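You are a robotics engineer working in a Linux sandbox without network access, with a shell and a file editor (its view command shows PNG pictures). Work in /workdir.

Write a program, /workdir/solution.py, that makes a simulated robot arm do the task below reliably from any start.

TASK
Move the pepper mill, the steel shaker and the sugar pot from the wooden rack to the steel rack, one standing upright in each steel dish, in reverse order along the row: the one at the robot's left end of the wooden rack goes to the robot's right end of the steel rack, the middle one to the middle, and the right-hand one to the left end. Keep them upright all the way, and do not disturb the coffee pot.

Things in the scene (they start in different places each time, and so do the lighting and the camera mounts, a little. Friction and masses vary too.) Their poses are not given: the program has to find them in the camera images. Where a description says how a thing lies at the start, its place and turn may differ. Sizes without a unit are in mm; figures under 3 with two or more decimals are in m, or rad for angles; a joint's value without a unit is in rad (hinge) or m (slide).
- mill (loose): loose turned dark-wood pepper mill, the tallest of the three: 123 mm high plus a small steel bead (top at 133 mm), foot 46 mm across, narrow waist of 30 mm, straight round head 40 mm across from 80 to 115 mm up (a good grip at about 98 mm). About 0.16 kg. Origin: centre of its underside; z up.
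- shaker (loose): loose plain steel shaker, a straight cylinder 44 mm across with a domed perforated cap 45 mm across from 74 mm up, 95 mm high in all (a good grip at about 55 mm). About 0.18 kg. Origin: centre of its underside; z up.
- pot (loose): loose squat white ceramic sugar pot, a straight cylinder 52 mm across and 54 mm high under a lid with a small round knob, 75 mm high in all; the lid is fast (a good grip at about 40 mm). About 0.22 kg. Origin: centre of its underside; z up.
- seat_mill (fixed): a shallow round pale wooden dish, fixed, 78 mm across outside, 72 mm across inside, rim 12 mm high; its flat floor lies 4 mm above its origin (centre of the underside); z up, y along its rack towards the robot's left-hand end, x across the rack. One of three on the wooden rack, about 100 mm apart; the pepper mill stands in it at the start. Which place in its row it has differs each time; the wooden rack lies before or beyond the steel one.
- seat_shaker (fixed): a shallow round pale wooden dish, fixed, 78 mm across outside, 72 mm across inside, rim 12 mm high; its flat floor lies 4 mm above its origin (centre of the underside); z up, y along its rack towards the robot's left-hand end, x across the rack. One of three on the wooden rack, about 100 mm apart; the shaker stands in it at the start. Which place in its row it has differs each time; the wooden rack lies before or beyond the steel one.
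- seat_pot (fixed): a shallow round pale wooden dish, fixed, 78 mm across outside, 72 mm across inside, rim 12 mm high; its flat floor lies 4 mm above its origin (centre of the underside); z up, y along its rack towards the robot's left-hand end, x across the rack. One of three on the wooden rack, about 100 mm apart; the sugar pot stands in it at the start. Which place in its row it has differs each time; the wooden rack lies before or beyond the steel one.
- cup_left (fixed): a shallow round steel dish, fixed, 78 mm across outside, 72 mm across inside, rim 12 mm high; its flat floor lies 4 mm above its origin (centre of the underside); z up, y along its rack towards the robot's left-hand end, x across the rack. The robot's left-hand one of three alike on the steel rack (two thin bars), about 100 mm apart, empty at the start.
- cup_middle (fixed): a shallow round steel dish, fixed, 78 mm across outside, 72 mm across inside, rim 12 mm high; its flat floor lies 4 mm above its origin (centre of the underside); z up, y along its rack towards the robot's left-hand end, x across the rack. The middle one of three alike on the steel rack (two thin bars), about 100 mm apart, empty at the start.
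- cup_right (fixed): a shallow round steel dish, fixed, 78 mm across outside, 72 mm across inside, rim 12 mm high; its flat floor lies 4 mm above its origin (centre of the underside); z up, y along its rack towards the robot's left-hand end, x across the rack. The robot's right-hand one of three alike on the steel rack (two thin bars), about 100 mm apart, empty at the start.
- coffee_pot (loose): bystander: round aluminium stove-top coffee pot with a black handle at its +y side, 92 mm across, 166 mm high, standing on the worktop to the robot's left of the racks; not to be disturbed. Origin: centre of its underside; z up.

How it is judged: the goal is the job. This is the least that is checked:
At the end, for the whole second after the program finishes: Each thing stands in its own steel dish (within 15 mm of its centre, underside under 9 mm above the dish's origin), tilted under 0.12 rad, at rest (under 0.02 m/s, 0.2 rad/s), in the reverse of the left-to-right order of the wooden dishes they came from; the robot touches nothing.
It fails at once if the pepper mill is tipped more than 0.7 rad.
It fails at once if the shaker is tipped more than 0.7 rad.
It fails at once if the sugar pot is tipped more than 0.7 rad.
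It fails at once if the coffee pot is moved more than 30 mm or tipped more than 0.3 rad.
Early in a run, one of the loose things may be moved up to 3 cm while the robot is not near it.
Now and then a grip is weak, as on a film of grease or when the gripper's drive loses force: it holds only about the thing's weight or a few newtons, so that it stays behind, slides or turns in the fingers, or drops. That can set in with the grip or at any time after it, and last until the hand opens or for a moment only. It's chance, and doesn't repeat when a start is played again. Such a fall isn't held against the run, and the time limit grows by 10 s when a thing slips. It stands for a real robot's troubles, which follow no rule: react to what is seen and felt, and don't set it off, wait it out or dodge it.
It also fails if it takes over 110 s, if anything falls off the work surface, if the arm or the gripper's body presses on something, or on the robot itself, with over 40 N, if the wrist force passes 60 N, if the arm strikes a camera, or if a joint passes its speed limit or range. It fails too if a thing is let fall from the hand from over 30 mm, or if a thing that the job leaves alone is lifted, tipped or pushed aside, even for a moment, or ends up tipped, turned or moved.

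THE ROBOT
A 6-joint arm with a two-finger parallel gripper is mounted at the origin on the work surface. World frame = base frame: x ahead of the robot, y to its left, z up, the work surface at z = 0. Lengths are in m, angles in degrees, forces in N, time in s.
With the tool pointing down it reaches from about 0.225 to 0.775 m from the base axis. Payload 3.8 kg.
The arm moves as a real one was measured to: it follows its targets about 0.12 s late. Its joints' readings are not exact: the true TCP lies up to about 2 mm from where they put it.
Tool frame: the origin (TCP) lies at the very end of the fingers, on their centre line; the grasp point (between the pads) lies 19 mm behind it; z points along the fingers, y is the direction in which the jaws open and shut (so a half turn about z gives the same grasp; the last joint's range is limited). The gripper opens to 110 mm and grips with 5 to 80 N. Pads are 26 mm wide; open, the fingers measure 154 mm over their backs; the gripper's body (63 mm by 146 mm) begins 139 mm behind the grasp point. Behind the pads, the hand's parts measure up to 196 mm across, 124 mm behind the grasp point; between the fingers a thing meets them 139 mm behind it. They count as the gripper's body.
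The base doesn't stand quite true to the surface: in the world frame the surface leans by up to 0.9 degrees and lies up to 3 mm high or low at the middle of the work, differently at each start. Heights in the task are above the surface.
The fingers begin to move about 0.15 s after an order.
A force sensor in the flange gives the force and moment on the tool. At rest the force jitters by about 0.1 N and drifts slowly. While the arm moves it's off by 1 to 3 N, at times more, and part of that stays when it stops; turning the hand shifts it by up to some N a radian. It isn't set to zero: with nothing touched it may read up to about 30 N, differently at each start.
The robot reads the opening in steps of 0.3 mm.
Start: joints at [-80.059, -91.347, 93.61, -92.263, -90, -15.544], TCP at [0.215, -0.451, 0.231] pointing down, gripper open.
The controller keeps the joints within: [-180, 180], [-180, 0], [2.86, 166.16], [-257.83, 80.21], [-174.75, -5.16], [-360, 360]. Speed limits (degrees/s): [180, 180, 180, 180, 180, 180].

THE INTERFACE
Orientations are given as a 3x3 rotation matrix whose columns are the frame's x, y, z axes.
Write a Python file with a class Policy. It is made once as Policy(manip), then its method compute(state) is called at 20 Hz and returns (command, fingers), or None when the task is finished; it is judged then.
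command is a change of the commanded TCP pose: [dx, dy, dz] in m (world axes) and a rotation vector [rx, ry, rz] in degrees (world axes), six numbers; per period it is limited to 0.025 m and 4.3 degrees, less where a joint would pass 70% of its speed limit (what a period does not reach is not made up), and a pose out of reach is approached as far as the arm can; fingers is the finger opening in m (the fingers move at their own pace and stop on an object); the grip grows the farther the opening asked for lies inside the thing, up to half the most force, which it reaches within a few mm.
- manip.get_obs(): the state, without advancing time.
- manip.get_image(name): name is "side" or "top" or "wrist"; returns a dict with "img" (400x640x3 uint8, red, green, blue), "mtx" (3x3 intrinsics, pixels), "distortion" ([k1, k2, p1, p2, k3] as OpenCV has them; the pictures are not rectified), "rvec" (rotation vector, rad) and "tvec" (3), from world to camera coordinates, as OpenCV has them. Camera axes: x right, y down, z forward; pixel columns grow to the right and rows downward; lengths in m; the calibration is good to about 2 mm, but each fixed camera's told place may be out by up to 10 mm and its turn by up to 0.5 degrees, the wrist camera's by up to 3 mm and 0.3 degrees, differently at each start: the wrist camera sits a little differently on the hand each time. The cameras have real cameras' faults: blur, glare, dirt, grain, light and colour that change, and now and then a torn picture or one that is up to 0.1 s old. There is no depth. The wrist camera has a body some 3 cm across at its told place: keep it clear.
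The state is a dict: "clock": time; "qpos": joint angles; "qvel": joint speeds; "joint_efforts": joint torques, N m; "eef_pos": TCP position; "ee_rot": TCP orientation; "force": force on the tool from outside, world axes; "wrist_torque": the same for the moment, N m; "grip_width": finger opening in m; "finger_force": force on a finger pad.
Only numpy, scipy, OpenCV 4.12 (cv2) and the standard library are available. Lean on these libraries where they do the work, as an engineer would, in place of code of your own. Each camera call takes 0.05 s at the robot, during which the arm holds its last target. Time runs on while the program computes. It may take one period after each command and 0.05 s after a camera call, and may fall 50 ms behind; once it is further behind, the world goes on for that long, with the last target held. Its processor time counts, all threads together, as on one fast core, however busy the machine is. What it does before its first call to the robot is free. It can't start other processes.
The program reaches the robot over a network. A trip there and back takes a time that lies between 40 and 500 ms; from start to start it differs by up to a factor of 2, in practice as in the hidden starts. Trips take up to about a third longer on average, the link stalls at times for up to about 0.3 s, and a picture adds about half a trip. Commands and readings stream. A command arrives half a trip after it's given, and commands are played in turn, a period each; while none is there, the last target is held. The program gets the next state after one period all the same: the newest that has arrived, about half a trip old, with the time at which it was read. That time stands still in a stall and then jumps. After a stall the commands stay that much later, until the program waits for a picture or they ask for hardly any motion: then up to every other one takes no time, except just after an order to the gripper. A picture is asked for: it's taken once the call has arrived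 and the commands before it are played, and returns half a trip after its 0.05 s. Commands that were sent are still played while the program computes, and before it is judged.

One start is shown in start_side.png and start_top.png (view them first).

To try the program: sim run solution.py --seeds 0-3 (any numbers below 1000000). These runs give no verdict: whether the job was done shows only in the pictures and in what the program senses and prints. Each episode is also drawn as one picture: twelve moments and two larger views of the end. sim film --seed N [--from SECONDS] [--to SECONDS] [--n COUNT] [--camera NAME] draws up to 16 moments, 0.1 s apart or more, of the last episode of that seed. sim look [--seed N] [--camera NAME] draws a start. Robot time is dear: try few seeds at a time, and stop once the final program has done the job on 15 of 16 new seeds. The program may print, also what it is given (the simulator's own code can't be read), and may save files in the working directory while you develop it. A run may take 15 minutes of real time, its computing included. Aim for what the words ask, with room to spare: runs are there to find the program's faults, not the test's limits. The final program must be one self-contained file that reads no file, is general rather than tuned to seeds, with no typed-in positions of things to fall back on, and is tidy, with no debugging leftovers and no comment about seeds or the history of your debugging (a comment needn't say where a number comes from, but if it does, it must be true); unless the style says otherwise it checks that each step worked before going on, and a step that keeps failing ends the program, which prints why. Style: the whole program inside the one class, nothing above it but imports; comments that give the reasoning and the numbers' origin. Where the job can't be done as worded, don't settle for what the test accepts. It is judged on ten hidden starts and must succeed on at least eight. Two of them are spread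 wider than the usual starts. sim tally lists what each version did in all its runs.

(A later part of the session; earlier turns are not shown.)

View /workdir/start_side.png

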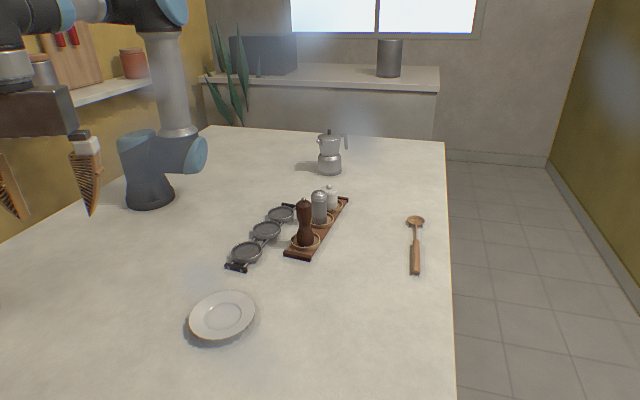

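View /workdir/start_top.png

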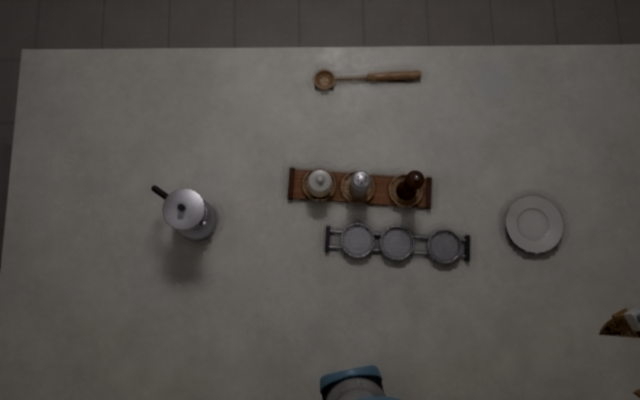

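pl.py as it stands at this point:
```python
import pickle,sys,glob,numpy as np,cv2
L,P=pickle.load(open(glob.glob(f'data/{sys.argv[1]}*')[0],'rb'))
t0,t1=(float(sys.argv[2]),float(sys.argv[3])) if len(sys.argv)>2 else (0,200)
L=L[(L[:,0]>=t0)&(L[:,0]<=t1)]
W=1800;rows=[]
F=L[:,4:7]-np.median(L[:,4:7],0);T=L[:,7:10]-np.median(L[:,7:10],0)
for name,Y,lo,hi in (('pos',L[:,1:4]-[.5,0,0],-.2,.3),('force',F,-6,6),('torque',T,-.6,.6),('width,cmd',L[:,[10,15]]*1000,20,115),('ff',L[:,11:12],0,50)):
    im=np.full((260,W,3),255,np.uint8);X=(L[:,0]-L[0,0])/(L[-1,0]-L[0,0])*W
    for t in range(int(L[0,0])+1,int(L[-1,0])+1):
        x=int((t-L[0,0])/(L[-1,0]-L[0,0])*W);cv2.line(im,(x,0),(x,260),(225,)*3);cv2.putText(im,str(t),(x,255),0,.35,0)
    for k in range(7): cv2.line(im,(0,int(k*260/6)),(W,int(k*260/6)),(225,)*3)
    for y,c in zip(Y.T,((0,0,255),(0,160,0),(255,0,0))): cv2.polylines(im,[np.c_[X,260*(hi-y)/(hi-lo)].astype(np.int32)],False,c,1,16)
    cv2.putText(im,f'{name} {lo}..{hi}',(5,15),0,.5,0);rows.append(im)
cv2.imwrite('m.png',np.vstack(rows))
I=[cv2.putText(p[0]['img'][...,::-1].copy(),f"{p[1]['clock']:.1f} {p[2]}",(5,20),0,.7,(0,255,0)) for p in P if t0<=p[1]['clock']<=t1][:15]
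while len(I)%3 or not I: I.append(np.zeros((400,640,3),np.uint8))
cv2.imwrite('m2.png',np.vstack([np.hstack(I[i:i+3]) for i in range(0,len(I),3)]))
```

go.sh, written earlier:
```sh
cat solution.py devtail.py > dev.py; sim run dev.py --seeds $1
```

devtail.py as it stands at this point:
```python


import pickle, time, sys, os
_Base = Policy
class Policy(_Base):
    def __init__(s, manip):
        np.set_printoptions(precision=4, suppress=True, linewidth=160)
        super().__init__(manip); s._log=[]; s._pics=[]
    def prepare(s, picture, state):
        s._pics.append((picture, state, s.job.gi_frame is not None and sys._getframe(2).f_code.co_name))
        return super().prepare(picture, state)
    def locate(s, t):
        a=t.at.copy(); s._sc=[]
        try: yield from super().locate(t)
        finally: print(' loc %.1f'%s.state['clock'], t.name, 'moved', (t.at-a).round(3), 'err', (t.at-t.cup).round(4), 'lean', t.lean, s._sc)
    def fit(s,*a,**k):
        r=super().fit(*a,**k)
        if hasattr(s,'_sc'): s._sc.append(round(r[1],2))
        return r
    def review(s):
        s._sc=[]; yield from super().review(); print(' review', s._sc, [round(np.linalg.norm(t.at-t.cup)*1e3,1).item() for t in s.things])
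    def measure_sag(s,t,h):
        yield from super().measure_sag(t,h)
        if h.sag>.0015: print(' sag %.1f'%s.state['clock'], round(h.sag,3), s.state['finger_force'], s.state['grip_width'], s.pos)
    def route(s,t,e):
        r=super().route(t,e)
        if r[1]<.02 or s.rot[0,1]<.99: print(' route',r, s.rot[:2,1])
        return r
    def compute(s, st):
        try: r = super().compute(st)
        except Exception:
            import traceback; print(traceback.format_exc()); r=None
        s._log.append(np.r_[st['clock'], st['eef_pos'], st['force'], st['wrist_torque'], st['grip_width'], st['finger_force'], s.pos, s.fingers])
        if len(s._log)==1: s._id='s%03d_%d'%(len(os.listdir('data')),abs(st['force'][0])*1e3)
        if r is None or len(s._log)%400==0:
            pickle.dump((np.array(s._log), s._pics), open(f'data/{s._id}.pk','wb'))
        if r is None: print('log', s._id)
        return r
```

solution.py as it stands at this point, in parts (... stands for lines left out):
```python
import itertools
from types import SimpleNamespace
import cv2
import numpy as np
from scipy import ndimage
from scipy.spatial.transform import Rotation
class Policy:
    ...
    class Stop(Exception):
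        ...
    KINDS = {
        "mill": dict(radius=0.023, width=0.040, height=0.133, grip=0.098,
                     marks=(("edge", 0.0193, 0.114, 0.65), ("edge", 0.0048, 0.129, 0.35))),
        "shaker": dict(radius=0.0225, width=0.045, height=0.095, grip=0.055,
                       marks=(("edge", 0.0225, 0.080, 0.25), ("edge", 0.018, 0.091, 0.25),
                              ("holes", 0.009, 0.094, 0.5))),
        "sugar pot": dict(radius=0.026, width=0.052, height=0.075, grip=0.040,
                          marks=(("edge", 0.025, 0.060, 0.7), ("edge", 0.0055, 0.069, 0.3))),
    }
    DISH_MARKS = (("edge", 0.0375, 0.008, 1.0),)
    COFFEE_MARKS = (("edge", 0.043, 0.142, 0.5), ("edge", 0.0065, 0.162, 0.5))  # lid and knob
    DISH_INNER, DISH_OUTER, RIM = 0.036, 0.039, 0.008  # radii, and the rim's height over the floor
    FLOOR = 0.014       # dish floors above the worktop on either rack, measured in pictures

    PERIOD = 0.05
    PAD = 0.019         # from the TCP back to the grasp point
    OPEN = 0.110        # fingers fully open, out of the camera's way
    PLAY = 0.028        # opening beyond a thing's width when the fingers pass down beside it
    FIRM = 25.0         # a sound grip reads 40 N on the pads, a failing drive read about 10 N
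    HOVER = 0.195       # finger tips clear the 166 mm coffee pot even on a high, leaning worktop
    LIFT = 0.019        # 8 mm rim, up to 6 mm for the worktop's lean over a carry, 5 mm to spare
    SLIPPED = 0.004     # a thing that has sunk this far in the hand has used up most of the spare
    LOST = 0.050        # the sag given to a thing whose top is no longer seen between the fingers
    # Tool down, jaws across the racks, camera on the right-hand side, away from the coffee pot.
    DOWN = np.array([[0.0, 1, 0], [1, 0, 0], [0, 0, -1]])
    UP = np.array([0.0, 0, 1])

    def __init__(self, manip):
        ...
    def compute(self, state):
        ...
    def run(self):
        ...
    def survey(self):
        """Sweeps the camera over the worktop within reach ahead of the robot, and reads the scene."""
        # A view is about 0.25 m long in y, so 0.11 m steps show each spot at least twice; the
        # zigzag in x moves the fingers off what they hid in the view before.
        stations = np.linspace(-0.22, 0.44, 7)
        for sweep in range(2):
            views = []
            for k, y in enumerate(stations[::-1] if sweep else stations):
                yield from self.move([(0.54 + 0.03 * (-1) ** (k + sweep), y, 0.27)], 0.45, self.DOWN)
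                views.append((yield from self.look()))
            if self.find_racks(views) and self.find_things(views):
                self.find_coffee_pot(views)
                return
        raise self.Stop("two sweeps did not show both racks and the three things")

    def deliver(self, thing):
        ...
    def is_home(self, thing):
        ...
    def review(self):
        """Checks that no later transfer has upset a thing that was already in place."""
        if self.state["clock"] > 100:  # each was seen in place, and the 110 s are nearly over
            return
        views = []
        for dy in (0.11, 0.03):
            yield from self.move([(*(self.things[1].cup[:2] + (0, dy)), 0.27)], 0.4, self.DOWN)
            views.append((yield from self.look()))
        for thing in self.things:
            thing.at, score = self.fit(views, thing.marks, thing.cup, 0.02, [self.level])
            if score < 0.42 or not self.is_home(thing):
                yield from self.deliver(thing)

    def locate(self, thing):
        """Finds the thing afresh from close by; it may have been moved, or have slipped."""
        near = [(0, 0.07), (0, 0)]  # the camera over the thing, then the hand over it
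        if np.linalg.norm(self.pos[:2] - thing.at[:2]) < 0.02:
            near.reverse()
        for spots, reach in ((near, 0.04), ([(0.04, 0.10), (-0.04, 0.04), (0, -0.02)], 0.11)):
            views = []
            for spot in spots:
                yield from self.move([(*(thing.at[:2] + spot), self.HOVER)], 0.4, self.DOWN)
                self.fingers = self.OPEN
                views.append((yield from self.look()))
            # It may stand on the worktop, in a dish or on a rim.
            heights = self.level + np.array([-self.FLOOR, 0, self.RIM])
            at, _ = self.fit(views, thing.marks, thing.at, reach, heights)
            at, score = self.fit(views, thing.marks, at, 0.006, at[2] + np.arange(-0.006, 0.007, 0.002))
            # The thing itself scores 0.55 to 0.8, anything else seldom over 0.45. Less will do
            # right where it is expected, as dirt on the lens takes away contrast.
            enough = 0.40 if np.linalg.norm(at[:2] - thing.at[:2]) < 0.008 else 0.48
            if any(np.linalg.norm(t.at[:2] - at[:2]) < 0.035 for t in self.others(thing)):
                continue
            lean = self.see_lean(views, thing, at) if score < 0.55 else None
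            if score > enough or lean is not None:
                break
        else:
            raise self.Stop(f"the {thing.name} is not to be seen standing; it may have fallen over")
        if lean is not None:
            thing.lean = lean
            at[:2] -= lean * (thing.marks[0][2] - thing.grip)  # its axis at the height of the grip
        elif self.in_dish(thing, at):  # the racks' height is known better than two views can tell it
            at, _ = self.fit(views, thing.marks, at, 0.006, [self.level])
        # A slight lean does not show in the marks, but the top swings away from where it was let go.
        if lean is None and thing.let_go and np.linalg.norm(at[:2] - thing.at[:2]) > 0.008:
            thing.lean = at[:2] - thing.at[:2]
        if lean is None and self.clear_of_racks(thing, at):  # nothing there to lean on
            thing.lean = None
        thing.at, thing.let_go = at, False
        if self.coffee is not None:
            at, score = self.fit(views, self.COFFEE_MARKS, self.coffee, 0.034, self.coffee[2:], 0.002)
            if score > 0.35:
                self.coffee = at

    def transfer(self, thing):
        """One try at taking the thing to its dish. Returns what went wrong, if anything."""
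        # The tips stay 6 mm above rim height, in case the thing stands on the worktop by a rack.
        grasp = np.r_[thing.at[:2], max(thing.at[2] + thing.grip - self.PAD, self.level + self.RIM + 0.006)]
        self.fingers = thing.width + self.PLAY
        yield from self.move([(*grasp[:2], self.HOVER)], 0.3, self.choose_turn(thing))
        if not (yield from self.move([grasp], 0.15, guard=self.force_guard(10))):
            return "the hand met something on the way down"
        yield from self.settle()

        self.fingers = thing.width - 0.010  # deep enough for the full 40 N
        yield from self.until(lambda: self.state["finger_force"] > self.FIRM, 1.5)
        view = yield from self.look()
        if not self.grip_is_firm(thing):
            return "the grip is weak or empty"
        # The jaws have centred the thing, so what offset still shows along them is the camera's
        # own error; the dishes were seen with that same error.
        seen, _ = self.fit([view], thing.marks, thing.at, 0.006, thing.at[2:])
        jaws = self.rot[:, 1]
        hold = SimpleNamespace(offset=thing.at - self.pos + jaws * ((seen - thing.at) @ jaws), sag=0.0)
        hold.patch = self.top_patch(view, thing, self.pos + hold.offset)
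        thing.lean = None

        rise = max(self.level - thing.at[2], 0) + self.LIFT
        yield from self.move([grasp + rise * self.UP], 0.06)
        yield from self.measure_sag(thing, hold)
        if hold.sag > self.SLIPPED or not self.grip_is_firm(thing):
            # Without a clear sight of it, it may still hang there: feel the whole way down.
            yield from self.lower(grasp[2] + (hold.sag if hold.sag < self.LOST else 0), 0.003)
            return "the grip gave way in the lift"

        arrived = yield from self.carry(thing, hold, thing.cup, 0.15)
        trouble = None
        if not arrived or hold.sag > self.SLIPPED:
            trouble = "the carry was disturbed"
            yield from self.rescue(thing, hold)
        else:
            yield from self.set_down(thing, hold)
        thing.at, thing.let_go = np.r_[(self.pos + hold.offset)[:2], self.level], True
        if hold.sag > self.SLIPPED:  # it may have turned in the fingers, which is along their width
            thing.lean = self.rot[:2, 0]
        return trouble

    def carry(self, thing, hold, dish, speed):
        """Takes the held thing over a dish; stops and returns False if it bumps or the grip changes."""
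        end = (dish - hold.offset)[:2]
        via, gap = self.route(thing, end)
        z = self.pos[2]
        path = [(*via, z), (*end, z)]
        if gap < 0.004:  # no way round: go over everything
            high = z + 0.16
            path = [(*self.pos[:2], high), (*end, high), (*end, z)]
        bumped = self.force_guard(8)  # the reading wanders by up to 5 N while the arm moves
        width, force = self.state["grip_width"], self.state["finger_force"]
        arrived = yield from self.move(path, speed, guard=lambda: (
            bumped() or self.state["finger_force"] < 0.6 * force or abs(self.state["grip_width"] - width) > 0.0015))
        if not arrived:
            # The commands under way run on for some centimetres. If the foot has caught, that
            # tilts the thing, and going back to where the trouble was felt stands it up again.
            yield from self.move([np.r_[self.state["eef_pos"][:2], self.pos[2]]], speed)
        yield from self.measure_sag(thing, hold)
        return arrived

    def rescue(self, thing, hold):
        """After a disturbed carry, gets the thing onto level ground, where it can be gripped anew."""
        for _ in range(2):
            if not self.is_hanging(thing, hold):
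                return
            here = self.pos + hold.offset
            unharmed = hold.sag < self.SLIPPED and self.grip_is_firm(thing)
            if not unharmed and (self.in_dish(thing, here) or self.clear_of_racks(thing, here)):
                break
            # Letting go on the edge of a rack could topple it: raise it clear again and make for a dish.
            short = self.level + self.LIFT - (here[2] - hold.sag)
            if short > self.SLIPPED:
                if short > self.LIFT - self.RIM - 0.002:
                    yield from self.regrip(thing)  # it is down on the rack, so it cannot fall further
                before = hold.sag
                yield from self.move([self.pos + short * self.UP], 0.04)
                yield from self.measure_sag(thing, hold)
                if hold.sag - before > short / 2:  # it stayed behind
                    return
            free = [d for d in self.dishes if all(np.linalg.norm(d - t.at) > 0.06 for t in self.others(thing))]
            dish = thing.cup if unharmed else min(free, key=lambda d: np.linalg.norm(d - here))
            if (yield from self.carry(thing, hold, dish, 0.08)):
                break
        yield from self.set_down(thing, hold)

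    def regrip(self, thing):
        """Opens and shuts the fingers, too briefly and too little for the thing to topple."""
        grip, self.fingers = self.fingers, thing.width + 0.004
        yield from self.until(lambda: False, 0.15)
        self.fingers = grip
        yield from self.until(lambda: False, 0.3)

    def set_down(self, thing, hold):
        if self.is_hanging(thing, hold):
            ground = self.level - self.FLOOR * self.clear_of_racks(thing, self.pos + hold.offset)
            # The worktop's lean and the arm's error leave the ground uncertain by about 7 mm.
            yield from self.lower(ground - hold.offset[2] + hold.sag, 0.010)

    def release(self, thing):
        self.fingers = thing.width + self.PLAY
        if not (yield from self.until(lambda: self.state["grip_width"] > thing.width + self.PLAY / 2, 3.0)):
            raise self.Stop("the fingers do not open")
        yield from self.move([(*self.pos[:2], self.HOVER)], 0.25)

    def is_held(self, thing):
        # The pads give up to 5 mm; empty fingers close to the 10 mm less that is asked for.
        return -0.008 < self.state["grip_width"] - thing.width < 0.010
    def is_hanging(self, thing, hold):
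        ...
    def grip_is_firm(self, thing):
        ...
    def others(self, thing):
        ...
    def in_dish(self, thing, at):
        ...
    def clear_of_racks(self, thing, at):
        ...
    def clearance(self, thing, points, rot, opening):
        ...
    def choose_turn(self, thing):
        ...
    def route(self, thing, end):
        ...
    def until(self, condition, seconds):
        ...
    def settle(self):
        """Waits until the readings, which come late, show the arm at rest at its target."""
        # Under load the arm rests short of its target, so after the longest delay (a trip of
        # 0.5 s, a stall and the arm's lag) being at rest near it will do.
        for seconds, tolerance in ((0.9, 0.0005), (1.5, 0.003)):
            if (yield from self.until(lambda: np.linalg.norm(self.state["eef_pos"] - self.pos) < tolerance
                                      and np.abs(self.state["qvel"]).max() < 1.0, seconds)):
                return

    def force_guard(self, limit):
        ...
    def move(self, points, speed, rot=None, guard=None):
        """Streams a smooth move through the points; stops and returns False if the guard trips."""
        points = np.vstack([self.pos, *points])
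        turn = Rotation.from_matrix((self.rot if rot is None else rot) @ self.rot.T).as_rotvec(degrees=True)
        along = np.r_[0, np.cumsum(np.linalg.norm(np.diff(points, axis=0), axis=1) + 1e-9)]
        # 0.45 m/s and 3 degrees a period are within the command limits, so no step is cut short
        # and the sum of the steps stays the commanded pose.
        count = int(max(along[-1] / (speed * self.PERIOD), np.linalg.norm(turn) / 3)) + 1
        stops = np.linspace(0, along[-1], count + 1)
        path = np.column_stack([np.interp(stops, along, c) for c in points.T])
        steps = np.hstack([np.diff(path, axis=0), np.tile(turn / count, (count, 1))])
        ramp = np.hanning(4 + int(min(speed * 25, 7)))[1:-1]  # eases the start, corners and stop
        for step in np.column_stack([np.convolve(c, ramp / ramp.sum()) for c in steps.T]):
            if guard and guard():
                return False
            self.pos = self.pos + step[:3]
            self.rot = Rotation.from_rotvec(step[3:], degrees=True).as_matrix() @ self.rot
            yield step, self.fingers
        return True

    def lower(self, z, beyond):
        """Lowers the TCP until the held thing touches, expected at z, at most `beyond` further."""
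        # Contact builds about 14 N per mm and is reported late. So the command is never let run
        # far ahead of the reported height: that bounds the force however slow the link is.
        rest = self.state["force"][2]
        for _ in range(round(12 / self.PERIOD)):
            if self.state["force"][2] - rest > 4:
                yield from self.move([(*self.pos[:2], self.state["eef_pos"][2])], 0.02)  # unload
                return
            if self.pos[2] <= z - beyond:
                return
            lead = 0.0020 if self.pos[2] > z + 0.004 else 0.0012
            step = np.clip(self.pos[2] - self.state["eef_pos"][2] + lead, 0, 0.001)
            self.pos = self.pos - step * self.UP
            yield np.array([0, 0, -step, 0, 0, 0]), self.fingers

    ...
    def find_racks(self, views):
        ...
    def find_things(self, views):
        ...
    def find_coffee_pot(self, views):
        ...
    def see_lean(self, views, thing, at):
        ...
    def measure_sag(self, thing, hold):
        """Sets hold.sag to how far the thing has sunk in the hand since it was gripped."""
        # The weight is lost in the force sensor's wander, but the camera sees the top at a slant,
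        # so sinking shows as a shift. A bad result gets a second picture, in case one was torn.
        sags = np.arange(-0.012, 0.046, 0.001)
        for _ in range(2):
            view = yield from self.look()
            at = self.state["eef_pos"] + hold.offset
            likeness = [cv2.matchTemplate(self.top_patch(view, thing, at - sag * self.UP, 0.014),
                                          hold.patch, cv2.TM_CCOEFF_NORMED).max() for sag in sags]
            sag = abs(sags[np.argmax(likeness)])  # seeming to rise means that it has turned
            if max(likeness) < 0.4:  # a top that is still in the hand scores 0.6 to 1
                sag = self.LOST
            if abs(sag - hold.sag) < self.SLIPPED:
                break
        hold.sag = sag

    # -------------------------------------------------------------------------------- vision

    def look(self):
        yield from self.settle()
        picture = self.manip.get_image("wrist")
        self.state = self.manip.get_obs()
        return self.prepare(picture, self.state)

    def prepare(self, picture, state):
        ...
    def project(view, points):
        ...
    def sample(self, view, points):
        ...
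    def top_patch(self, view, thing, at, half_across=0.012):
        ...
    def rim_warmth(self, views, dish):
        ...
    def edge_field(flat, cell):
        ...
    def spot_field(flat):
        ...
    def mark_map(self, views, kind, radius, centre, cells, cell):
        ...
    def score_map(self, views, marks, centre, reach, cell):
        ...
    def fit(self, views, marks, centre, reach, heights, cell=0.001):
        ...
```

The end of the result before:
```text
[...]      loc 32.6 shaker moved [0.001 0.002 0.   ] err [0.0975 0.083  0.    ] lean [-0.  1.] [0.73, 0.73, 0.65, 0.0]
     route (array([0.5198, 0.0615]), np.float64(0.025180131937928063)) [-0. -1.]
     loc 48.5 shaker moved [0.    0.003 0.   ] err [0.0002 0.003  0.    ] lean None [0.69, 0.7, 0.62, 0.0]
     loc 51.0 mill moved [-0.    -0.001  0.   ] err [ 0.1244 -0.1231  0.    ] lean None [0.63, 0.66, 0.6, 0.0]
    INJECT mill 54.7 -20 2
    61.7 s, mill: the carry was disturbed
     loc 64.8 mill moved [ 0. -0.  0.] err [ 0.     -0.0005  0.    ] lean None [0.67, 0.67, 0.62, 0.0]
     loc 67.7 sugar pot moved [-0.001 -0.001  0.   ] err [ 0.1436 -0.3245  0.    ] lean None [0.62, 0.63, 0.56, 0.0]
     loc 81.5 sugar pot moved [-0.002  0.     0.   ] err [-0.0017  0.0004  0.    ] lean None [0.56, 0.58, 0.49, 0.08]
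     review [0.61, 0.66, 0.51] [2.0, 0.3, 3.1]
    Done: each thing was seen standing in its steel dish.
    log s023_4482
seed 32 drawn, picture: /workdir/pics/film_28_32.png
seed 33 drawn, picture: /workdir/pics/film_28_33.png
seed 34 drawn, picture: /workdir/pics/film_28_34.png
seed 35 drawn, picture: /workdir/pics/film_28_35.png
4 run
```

```bash
cd /workdir; python3 pl.py s023_11738 15.5 27; cp m2.png a.png; cp m.png b.png; python3 - <<'E'
import pickle,cv2,numpy as np
L,P=pickle.load(open('data/s023_662.pk','rb'))
I=[cv2.putText(cv2.resize(p[0]['img'][170:330,275:415,::-1],None,fx=2.2,fy=2.2),'%.1f'%p[1]['clock'],(5,20),0,.7,(0,255,0)) for p in P if p[2]!='locate' and 37<p[1]['clock']<57]
cv2.imwrite('c.png',np.hstack(I))
np.set_printoptions(precision=4,suppress=True)
print(L[(L[:,0]>38)&(L[:,0]<43)][::3][:,[0,3,6,10,11]])
print(L[(L[:,0]>48.3)&(L[:,0]<49.8)][:,[0,3,6,10,11]])
E
```

View /workdir/a.png

View /workdir/b.png

View /workdir/c.png

```text
[[38.0083  0.0407  9.1888  0.0801  0.    ]
 [38.175   0.033   9.0803  0.0801  0.    ]
 [38.325   0.0327  8.7554  0.0801  0.    ]
 [38.475   0.0327  8.5232  0.0801  0.    ]
 [38.6167  0.0327  9.1906  0.0526  2.116 ]
 [39.0083  0.0327  9.3894  0.0491 39.9798]
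 [39.1667  0.0328  5.8032  0.0491 39.97  ]
 [39.3167  0.0364  6.7984  0.0491 20.3308]
 [39.4583  0.0437  4.2113  0.0481 39.9988]
 [39.6083  0.0502  4.5703  0.0481 39.9989]
 [40.0167  0.0514  4.9072  0.0481 39.9988]
 [40.375   0.0514  5.1587  0.0481 39.9989]
 [40.525   0.0501  5.4882  0.0481 39.9988]
 [40.6667  0.0491  5.6696  0.0481 39.9988]
 [40.8083  0.0481  5.512   0.0481 39.9988]
 [40.9667  0.0468  5.3489  0.0481 39.9988]
 [41.125   0.0457  5.8895  0.0481 39.9988]
 [41.275   0.0445  6.0555  0.0481 39.9989]
 [41.4333  0.0433  5.5854  0.0481 39.9988]
 [41.575   0.0422  5.6017  0.0481 39.9989]
 [41.725   0.0412  5.1995  0.0481 39.9988]
 [41.8833  0.0406  6.0944  0.0481 39.9988]
 [42.0333  0.0397  6.3296  0.0481 39.9988]
 [42.175   0.0391  6.1949  0.0481 39.9988]
 [42.325   0.0383  5.7068  0.0481 39.9989]
 [42.475   0.0376  7.147   0.0481 40.0004]
 [42.6167  0.0373 13.6071  0.0481 40.0169]
 [42.7833  0.0373 14.3932  0.0481 40.0275]
 [42.9167  0.0375  8.6248  0.0481 40.0038]]
[[48.3333  0.0333  7.0063  0.0801  0.    ]
 [48.375   0.0329  7.6706  0.0801  0.    ]
 [48.4333  0.0327  7.573   0.0801  0.    ]
 [48.4833  0.0327  7.986   0.0801  0.    ]
 [48.5333  0.0327  7.9187  0.0801  0.    ]
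 [48.5917  0.0327  7.8828  0.0801  0.    ]
 [48.6333  0.0327  7.8964  0.0801  0.    ]
 [48.6917  0.0327  8.0452  0.0801  0.    ]
 [48.725   0.0327  8.1303  0.0801  0.    ]
 [48.7833  0.0327  8.0336  0.0684  0.    ]
 [48.8167  0.0327  7.8708  0.0571  0.    ]
 [48.8667  0.0327  9.5459  0.0483 40.181 ]
 [48.9333  0.0327  8.8068  0.0483 39.9928]
 [49.2333  0.0327  8.8829  0.0494 19.5464]
 [49.2833  0.0327  9.0649  0.0494 19.5453]
 [49.3417  0.0327  8.9095  0.0494 19.5452]
 [49.3917  0.0327  8.8225  0.0494 19.5451]
 [49.4333  0.0327  9.0313  0.0494 19.5452]
 [49.4917  0.0327  8.2987  0.0563  0.    ]
 [49.5417  0.0327  8.0707  0.0702  0.    ]
 [49.575   0.0327  8.2813  0.0753  0.    ]
 [49.6333  0.0327  8.0836  0.0785  0.    ]
 [49.6667  0.0327  8.1621  0.0793  0.    ]
 [49.7417  0.0327  8.2087  0.0798  0.    ]
 [49.7667  0.0328  7.9541  0.0798  0.    ]]
```

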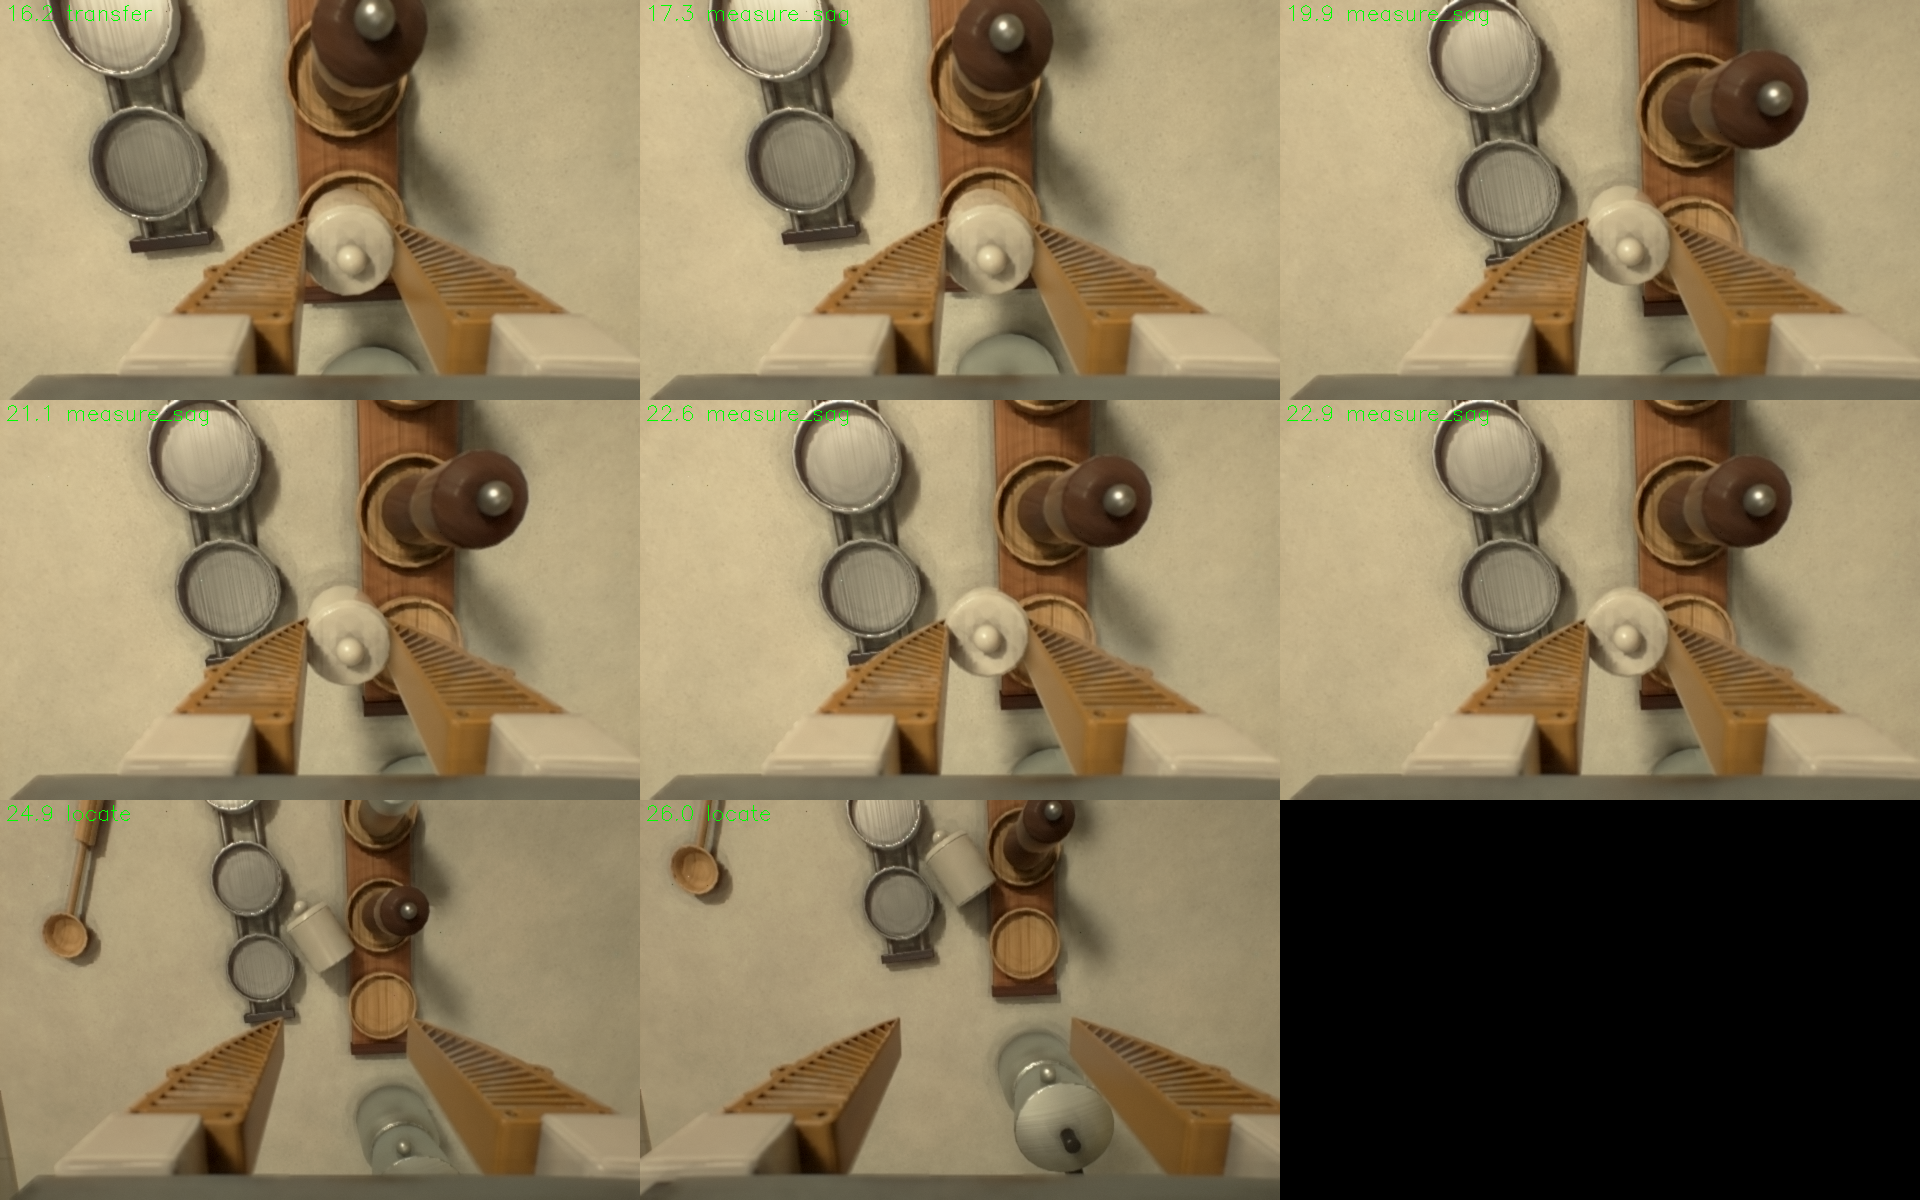

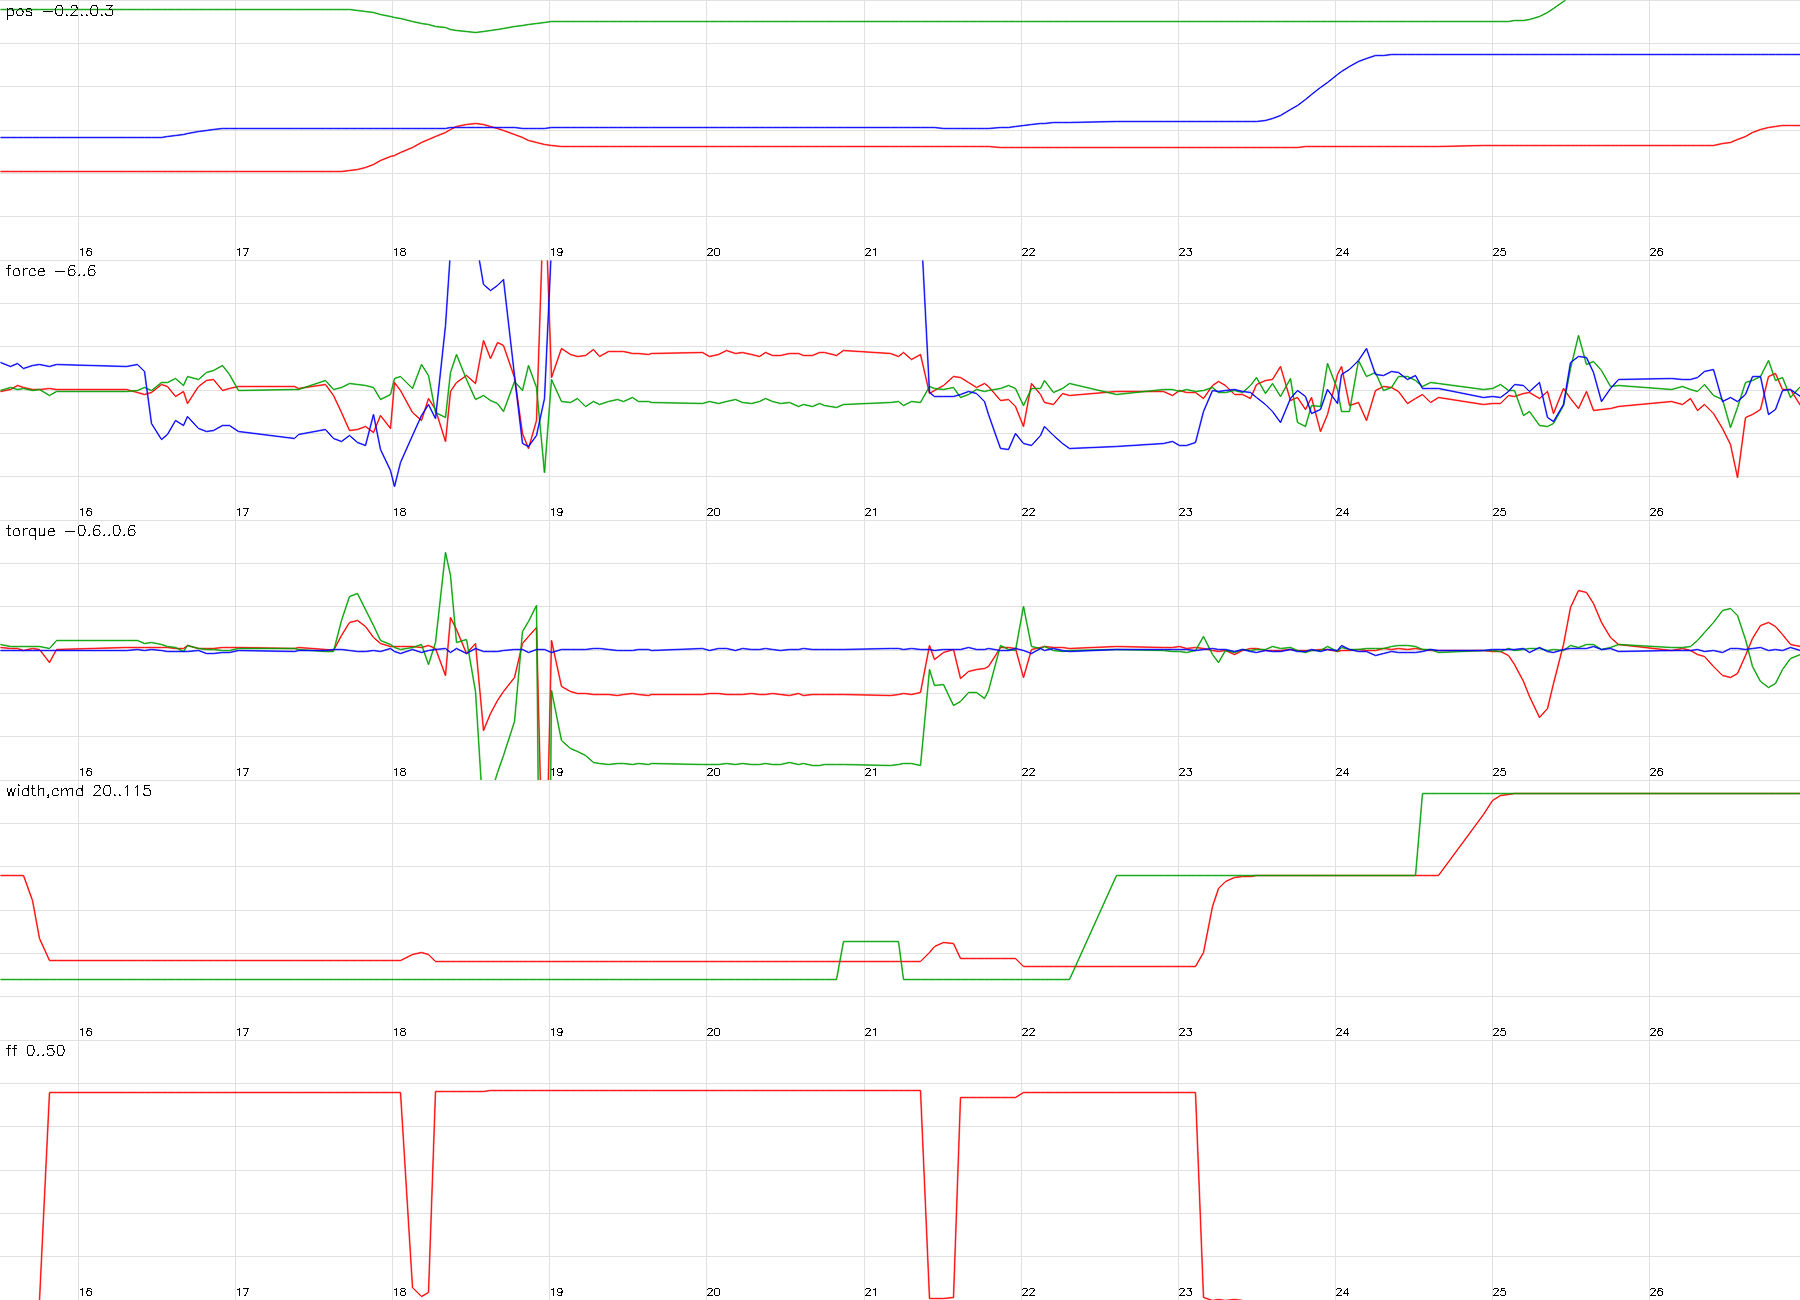

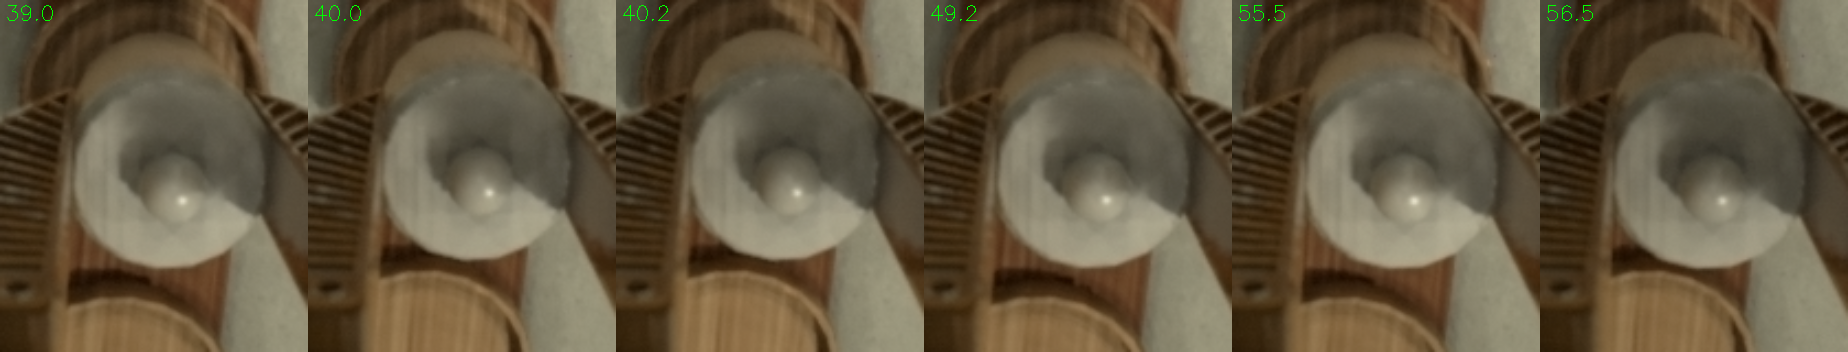

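```bash
cd /workdir; python3 - <<'E'
s=open('solution.py').read()
def rep(a,b):
    global s
    assert s.count(a)==1,a
    s=s.replace(a,b)
rep("FIRM = 25.0         # a sound grip reads 40 N on the pads, a failing drive read about 10 N","FIRM = 34.0         # a sound grip reads a steady 40 N on the pads, weak ones read 10 to 20 N")
rep("< 0.6 * force","< 0.8 * force")
rep("""            lean = self.see_lean(views, thing, at) if score < 0.55 else None
""","""            set_down_well = thing.let_go and thing.lean is None
            lean = self.see_lean(views, thing, at) if score < 0.55 and not set_down_well else None
""")
a=s.index("        arrived = yield from self.carry(thing, hold, thing.cup, 0.15)"); b=s.index("        thing.at, thing.let_go = np.r_")
s=s[:a]+'''        trouble = None
        if not (yield from self.carry(thing, hold, thing.cup, 0.15)) or hold.sag > self.SLIPPED:
            trouble = "the carry was disturbed"
            yield from self.rescue(thing, hold)
        yield from self.set_down(thing, hold)
'''+s[b:]
a=s.index("    def rescue("); b=s.index("    def regrip(")
s=s[:a]+'''    def rescue(self, thing, hold):
        """After a disturbed carry, tries to bring the thing over level ground to be set down."""
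        for _ in range(2):
            here = self.pos + hold.offset
            unharmed = hold.sag < self.SLIPPED and self.grip_is_firm(thing)
            over_level_ground = self.in_dish(thing, here) or self.clear_of_racks(thing, here)
            if not self.is_hanging(thing, hold) or (over_level_ground and not unharmed):
                return
            # Letting go on the edge of a rack could topple it: raise it clear again and make for a dish.
            short = self.level + self.LIFT - (here[2] - hold.sag)
            if short > self.SLIPPED:
                on_rack = short > self.LIFT - self.RIM - 0.002
                if on_rack and not self.grip_is_firm(thing):
                    yield from self.regrip(thing)
                before = hold.sag
                yield from self.move([self.pos + short * self.UP], 0.04)
                yield from self.measure_sag(thing, hold)
                if hold.sag - before > short / 2 and not (self.grip_is_firm(thing) and self.is_hanging(thing, hold)):
                    return  # it stayed behind
            free = [d for d in self.dishes if all(np.linalg.norm(d - t.at) > 0.06 for t in self.others(thing))]
            dish = thing.cup if unharmed else min(free, key=lambda d: np.linalg.norm(d - here))
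            if (yield from self.carry(thing, hold, dish, 0.08)):
                return

'''+s[b:]
rep(""" and not (self.grip_is_firm(thing) and self.is_hanging(thing, hold)):
                    return  # it stayed behind""",""":  # it stayed behind
                    return""")
rep('"""Opens and shuts the fingers, too briefly and too little for the thing to topple."""','"""Takes a fresh grip, opening only briefly and a little so that the fingers still hem the thing in."""')
a=s.index("    def set_down("); b=s.index("    def release(")
s=s[:a]+'''    def set_down(self, thing, hold):
        """Lowers the thing until it touches, unless it is down already."""
        firm = self.grip_is_firm(thing)
        if firm or self.is_hanging(thing, hold):
            ground = self.level - self.FLOOR * self.clear_of_racks(thing, self.pos + hold.offset)
            # The worktop's lean and the arm's error leave the ground uncertain by about 7 mm. A
            # turn in the fingers looks like sag too, so a firm grip feels all the way down.
            yield from self.lower(ground - hold.offset[2] + hold.sag, 0.010 + firm * hold.sag)

'''+s[b:]
rep("""            # Without a clear sight of it, it may still hang there: feel the whole way down.
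            yield from self.lower(grasp[2] + (hold.sag if hold.sag < self.LOST else 0), 0.003)
""","""            yield from self.lower(grasp[2] + hold.sag, 0.003 + self.grip_is_firm(thing) * hold.sag)
""")
rep("""        rest = self.state["force"][2]
        for _ in range(round(12 / self.PERIOD)):""","""        if self.pos[2] > z + 0.05:
            yield from self.move([(*self.pos[:2], z + 0.03)], 0.08, guard=self.force_guard(8))
        rest = self.state["force"][2]
        for _ in range(round(20 / self.PERIOD)):""")
rep("""            lead = 0.0020 if self.pos[2] > z + 0.004 else 0.0012
""","""            lead = 0.0012 if abs(self.pos[2] - z + 0.003) < 0.007 else 0.0020  # gentlest where contact is due
""")
rep("""        for seconds, tolerance in ((0.9, 0.0005), (1.5, 0.003)):
            if (yield from self.until(lambda: np.linalg.norm(self.state["eef_pos"] - self.pos) < tolerance
                                      and np.abs(self.state["qvel"]).max() < 1.0, seconds)):
                return
""","""        for _ in range(2):
            for seconds, tolerance in ((0.9, 0.0005), (1.2, 0.003)):
                if (yield from self.until(lambda: np.linalg.norm(self.state["eef_pos"] - self.pos) < tolerance
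                                          and np.abs(self.state["qvel"]).max() < 1.0, seconds)):
                    return
            # Near full reach the controller cuts fast steps short: make up the rest slowly.
            target, rot = self.pos, self.rot
            self.pos, self.rot = np.array(self.state["eef_pos"]), np.array(self.state["ee_rot"])
            yield from self.move([target], 0.05, rot, self.force_guard(10))
        raise self.Stop("the arm does not reach its target")
""")
rep("""        # 0.45 m/s and 3 degrees a period are within the command limits, so no step is cut short
        # and the sum of the steps stays the commanded pose.
""","""        # 0.45 m/s and 3 degrees a period are within the command limits, so the sum of the steps
        # stays the commanded pose.
""")
rep("""            yield from self.move([(*(self.things[1].cup[:2] + (0, dy)), 0.27)], 0.4, self.DOWN)
            views.append((yield from self.look()))
""","""            views.append((yield from self.look_from(self.things[1].cup[:2] + (0, dy), self.HIGH)))
""")
rep("""            views = []
            for spot in spots:
                yield from self.move([(*(thing.at[:2] + spot), self.HOVER)], 0.4, self.DOWN)
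                self.fingers = self.OPEN
                views.append((yield from self.look()))
""","""            views = []
            for spot in spots:
                views.append((yield from self.look_from(thing.at[:2] + spot, self.HOVER)))
""")
rep("""                yield from self.move([(0.54 + 0.03 * (-1) ** (k + sweep), y, 0.27)], 0.45, self.DOWN)
                views.append((yield from self.look()))
""","""                views.append((yield from self.look_from((0.54 + 0.03 * (-1) ** (k + sweep), y), self.HIGH)))
""")
rep("""    def look(self):
""","""    def look_from(self, xy, z):
        xy = np.multiply(xy, min(1, 0.76 / np.linalg.norm(xy)))  # the arm reaches 0.775 m
        yield from self.move([(*xy, z)], 0.4, self.DOWN)
        self.fingers = self.OPEN
        return (yield from self.look())

    def look(self):
""")
rep("    LIFT = 0.019 ","    HIGH = 0.270        # from this TCP height a whole rack fits in a picture\n    LIFT = 0.019 ")
rep("0.45 m/s and 3","0.4 m/s and 3")
open('solution.py','w').write(s)
s=open('devtail.py').read()
s=s.replace("sys._getframe(2).f_code.co_name","sys._getframe(3 if sys._getframe(2).f_code.co_name=='look_from' else 2).f_code.co_name")
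open('devtail.py','w').write(s)
E
sh go.sh 100-103 | cut -c1-170
```

```text
seed 100: ran (64.4 s, 1.22 s of it while the program computed)
  peaks (forces smoothed over 0.04 s; joint_speed as a share of its limit): {'wrist_N': 11.67, 'joint_speed': 0.47}
  printed:
     loc 14.1 shaker moved [ 0.001 -0.001  0.   ] err [-0.1434  0.2153  0.    ] lean None [0.7, 0.71, 0.7, 0.08]
     loc 28.0 shaker moved [0. 0. 0.] err [0. 0. 0.] lean None [0.7, 0.7, 0.7, 0.0]
     loc 30.8 sugar pot moved [ 0.001 -0.     0.   ] err [-0.1502  0.0211  0.    ] lean None [0.69, 0.69, 0.69, 0.0]
     loc 44.2 sugar pot moved [-0.001 -0.     0.   ] err [-0.0008 -0.0003  0.    ] lean None [0.69, 0.69, 0.7, 0.0]
     loc 47.1 mill moved [ 0.001 -0.001  0.   ] err [-0.1517 -0.1843  0.    ] lean None [0.64, 0.64, 0.63, 0.0]
     loc 60.4 mill moved [-0. -0.  0.] err [-0.0001 -0.0005  0.    ] lean None [0.6, 0.61, 0.61, 0.06]
     review [0.62, 0.77, 0.58] [0.5, 1.4, 0.4]
    Done: each thing was seen standing in its steel dish.
    log s027_9182
seed 101: ran (78.71 s, 1.37 s of it while the program computed)
  peaks (forces smoothed over 0.04 s; joint_speed as a share of its limit): {'wrist_N': 16.77, 'joint_speed': 0.38}
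  printed:
     loc 15.3 sugar pot moved [ 0.    -0.001  0.   ] err [0.1258 0.2666 0.    ] lean None [0.74, 0.75, 0.75, 0.37]
     loc 31.2 sugar pot moved [-0.  0.  0.] err [-0.0002  0.0002  0.    ] lean None [0.72, 0.72, 0.72, 0.0]
     loc 34.3 mill moved [ 0.    -0.001  0.   ] err [0.1245 0.0729 0.    ] lean None [0.73, 0.74, 0.73, 0.01]
     loc 48.8 mill moved [ 0.001 -0.     0.   ] err [ 0.0005 -0.0002  0.    ] lean None [0.75, 0.75, 0.75, 0.0]
     loc 51.7 shaker moved [-0.    -0.001  0.   ] err [ 0.1271 -0.1274  0.    ] lean None [0.73, 0.73, 0.67, 0.0]
    54.8 s, shaker: the grip is weak or empty
     loc 58.4 shaker moved [-0.002  0.     0.   ] err [ 0.1251 -0.1274  0.    ] lean None [0.71, 0.73, 0.71, 0.0]
     loc 74.4 shaker moved [-0.001 -0.     0.   ] err [-0.0006 -0.0002  0.    ] lean None [0.67, 0.71, 0.66, 0.1]
     review [0.63, 0.76, 0.66] [0.1, 0.3, 1.4]
    Done: each thing was seen standing in its steel dish.
    log s027_8364
seed 102: ran (64.92 s, 1.18 s of it while the program computed)
  peaks (forces smoothed over 0.04 s; joint_speed as a share of its limit): {'wrist_N': 10.07, 'joint_speed': 0.37}
  printed:
     loc 14.5 shaker moved [ 0.001 -0.001  0.   ] err [-0.1213  0.1884  0.    ] lean None [0.69, 0.7, 0.64, 0.0]
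     loc 28.8 shaker moved [0. 0. 0.] err [0. 0. 0.] lean None [0.64, 0.64, 0.64, 0.0]
     loc 31.7 mill moved [ 0.    -0.001  0.   ] err [-0.1248  0.0126  0.    ] lean None [0.67, 0.68, 0.67, 0.0]
     loc 44.4 mill moved [-0. -0.  0.] err [-0.0004 -0.0001  0.    ] lean None [0.68, 0.69, 0.69, 0.0]
     loc 47.2 sugar pot moved [ 0. -0.  0.] err [-0.1288 -0.1934  0.    ] lean None [0.74, 0.74, 0.74, 0.0]
     loc 60.9 sugar pot moved [-0.001  0.     0.   ] err [-0.0014  0.      0.    ] lean None [0.73, 0.73, 0.73, 0.0]
     review [0.49, 0.53, 0.71] [0.6, 1.1, 1.9]
    Done: each thing was seen standing in its steel dish.
    log s027_7751
seed 103: ran (68.47 s, 1.19 s of it while the program computed)
  peaks (forces smoothed over 0.04 s; joint_speed as a share of its limit): {'wrist_N': 16.12, 'joint_speed': 0.38}
  printed:
     loc 15.2 shaker moved [ 0.    -0.001  0.   ] err [0.0987 0.1835 0.    ] lean None [0.74, 0.74, 0.66, 0.08]
     loc 30.0 shaker moved [-0.001  0.     0.   ] err [-0.0007 -0.      0.    ] lean None [0.7, 0.7, 0.69, 0.0]
     loc 32.8 sugar pot moved [ 0.001 -0.001  0.   ] err [ 0.1157 -0.0181  0.    ] lean None [0.59, 0.6, 0.55, 0.0]
     loc 46.9 sugar pot moved [-0. -0.  0.] err [-0.0001 -0.0004  0.    ] lean None [0.56, 0.57, 0.53, 0.0]
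     loc 50.0 mill moved [ 0.    -0.001  0.   ] err [ 0.135  -0.2125  0.    ] lean None [0.71, 0.72, 0.72, 0.0]
     loc 64.3 mill moved [0.001 0.    0.   ] err [0.0012 0.0003 0.    ] lean None [0.74, 0.75, 0.74, 0.03]
     review [0.65, 0.54, 0.75] [1.0, 1.1, 1.3]
    Done: each thing was seen standing in its steel dish.
    log s027_1921
seed 100 drawn, picture: /workdir/pics/film_32_100.png
seed 101 drawn, picture: /workdir/pics/film_32_101.png
seed 102 drawn, picture: /workdir/pics/film_32_102.png
seed 103 drawn, picture: /workdir/pics/film_32_103.png
4 run
```

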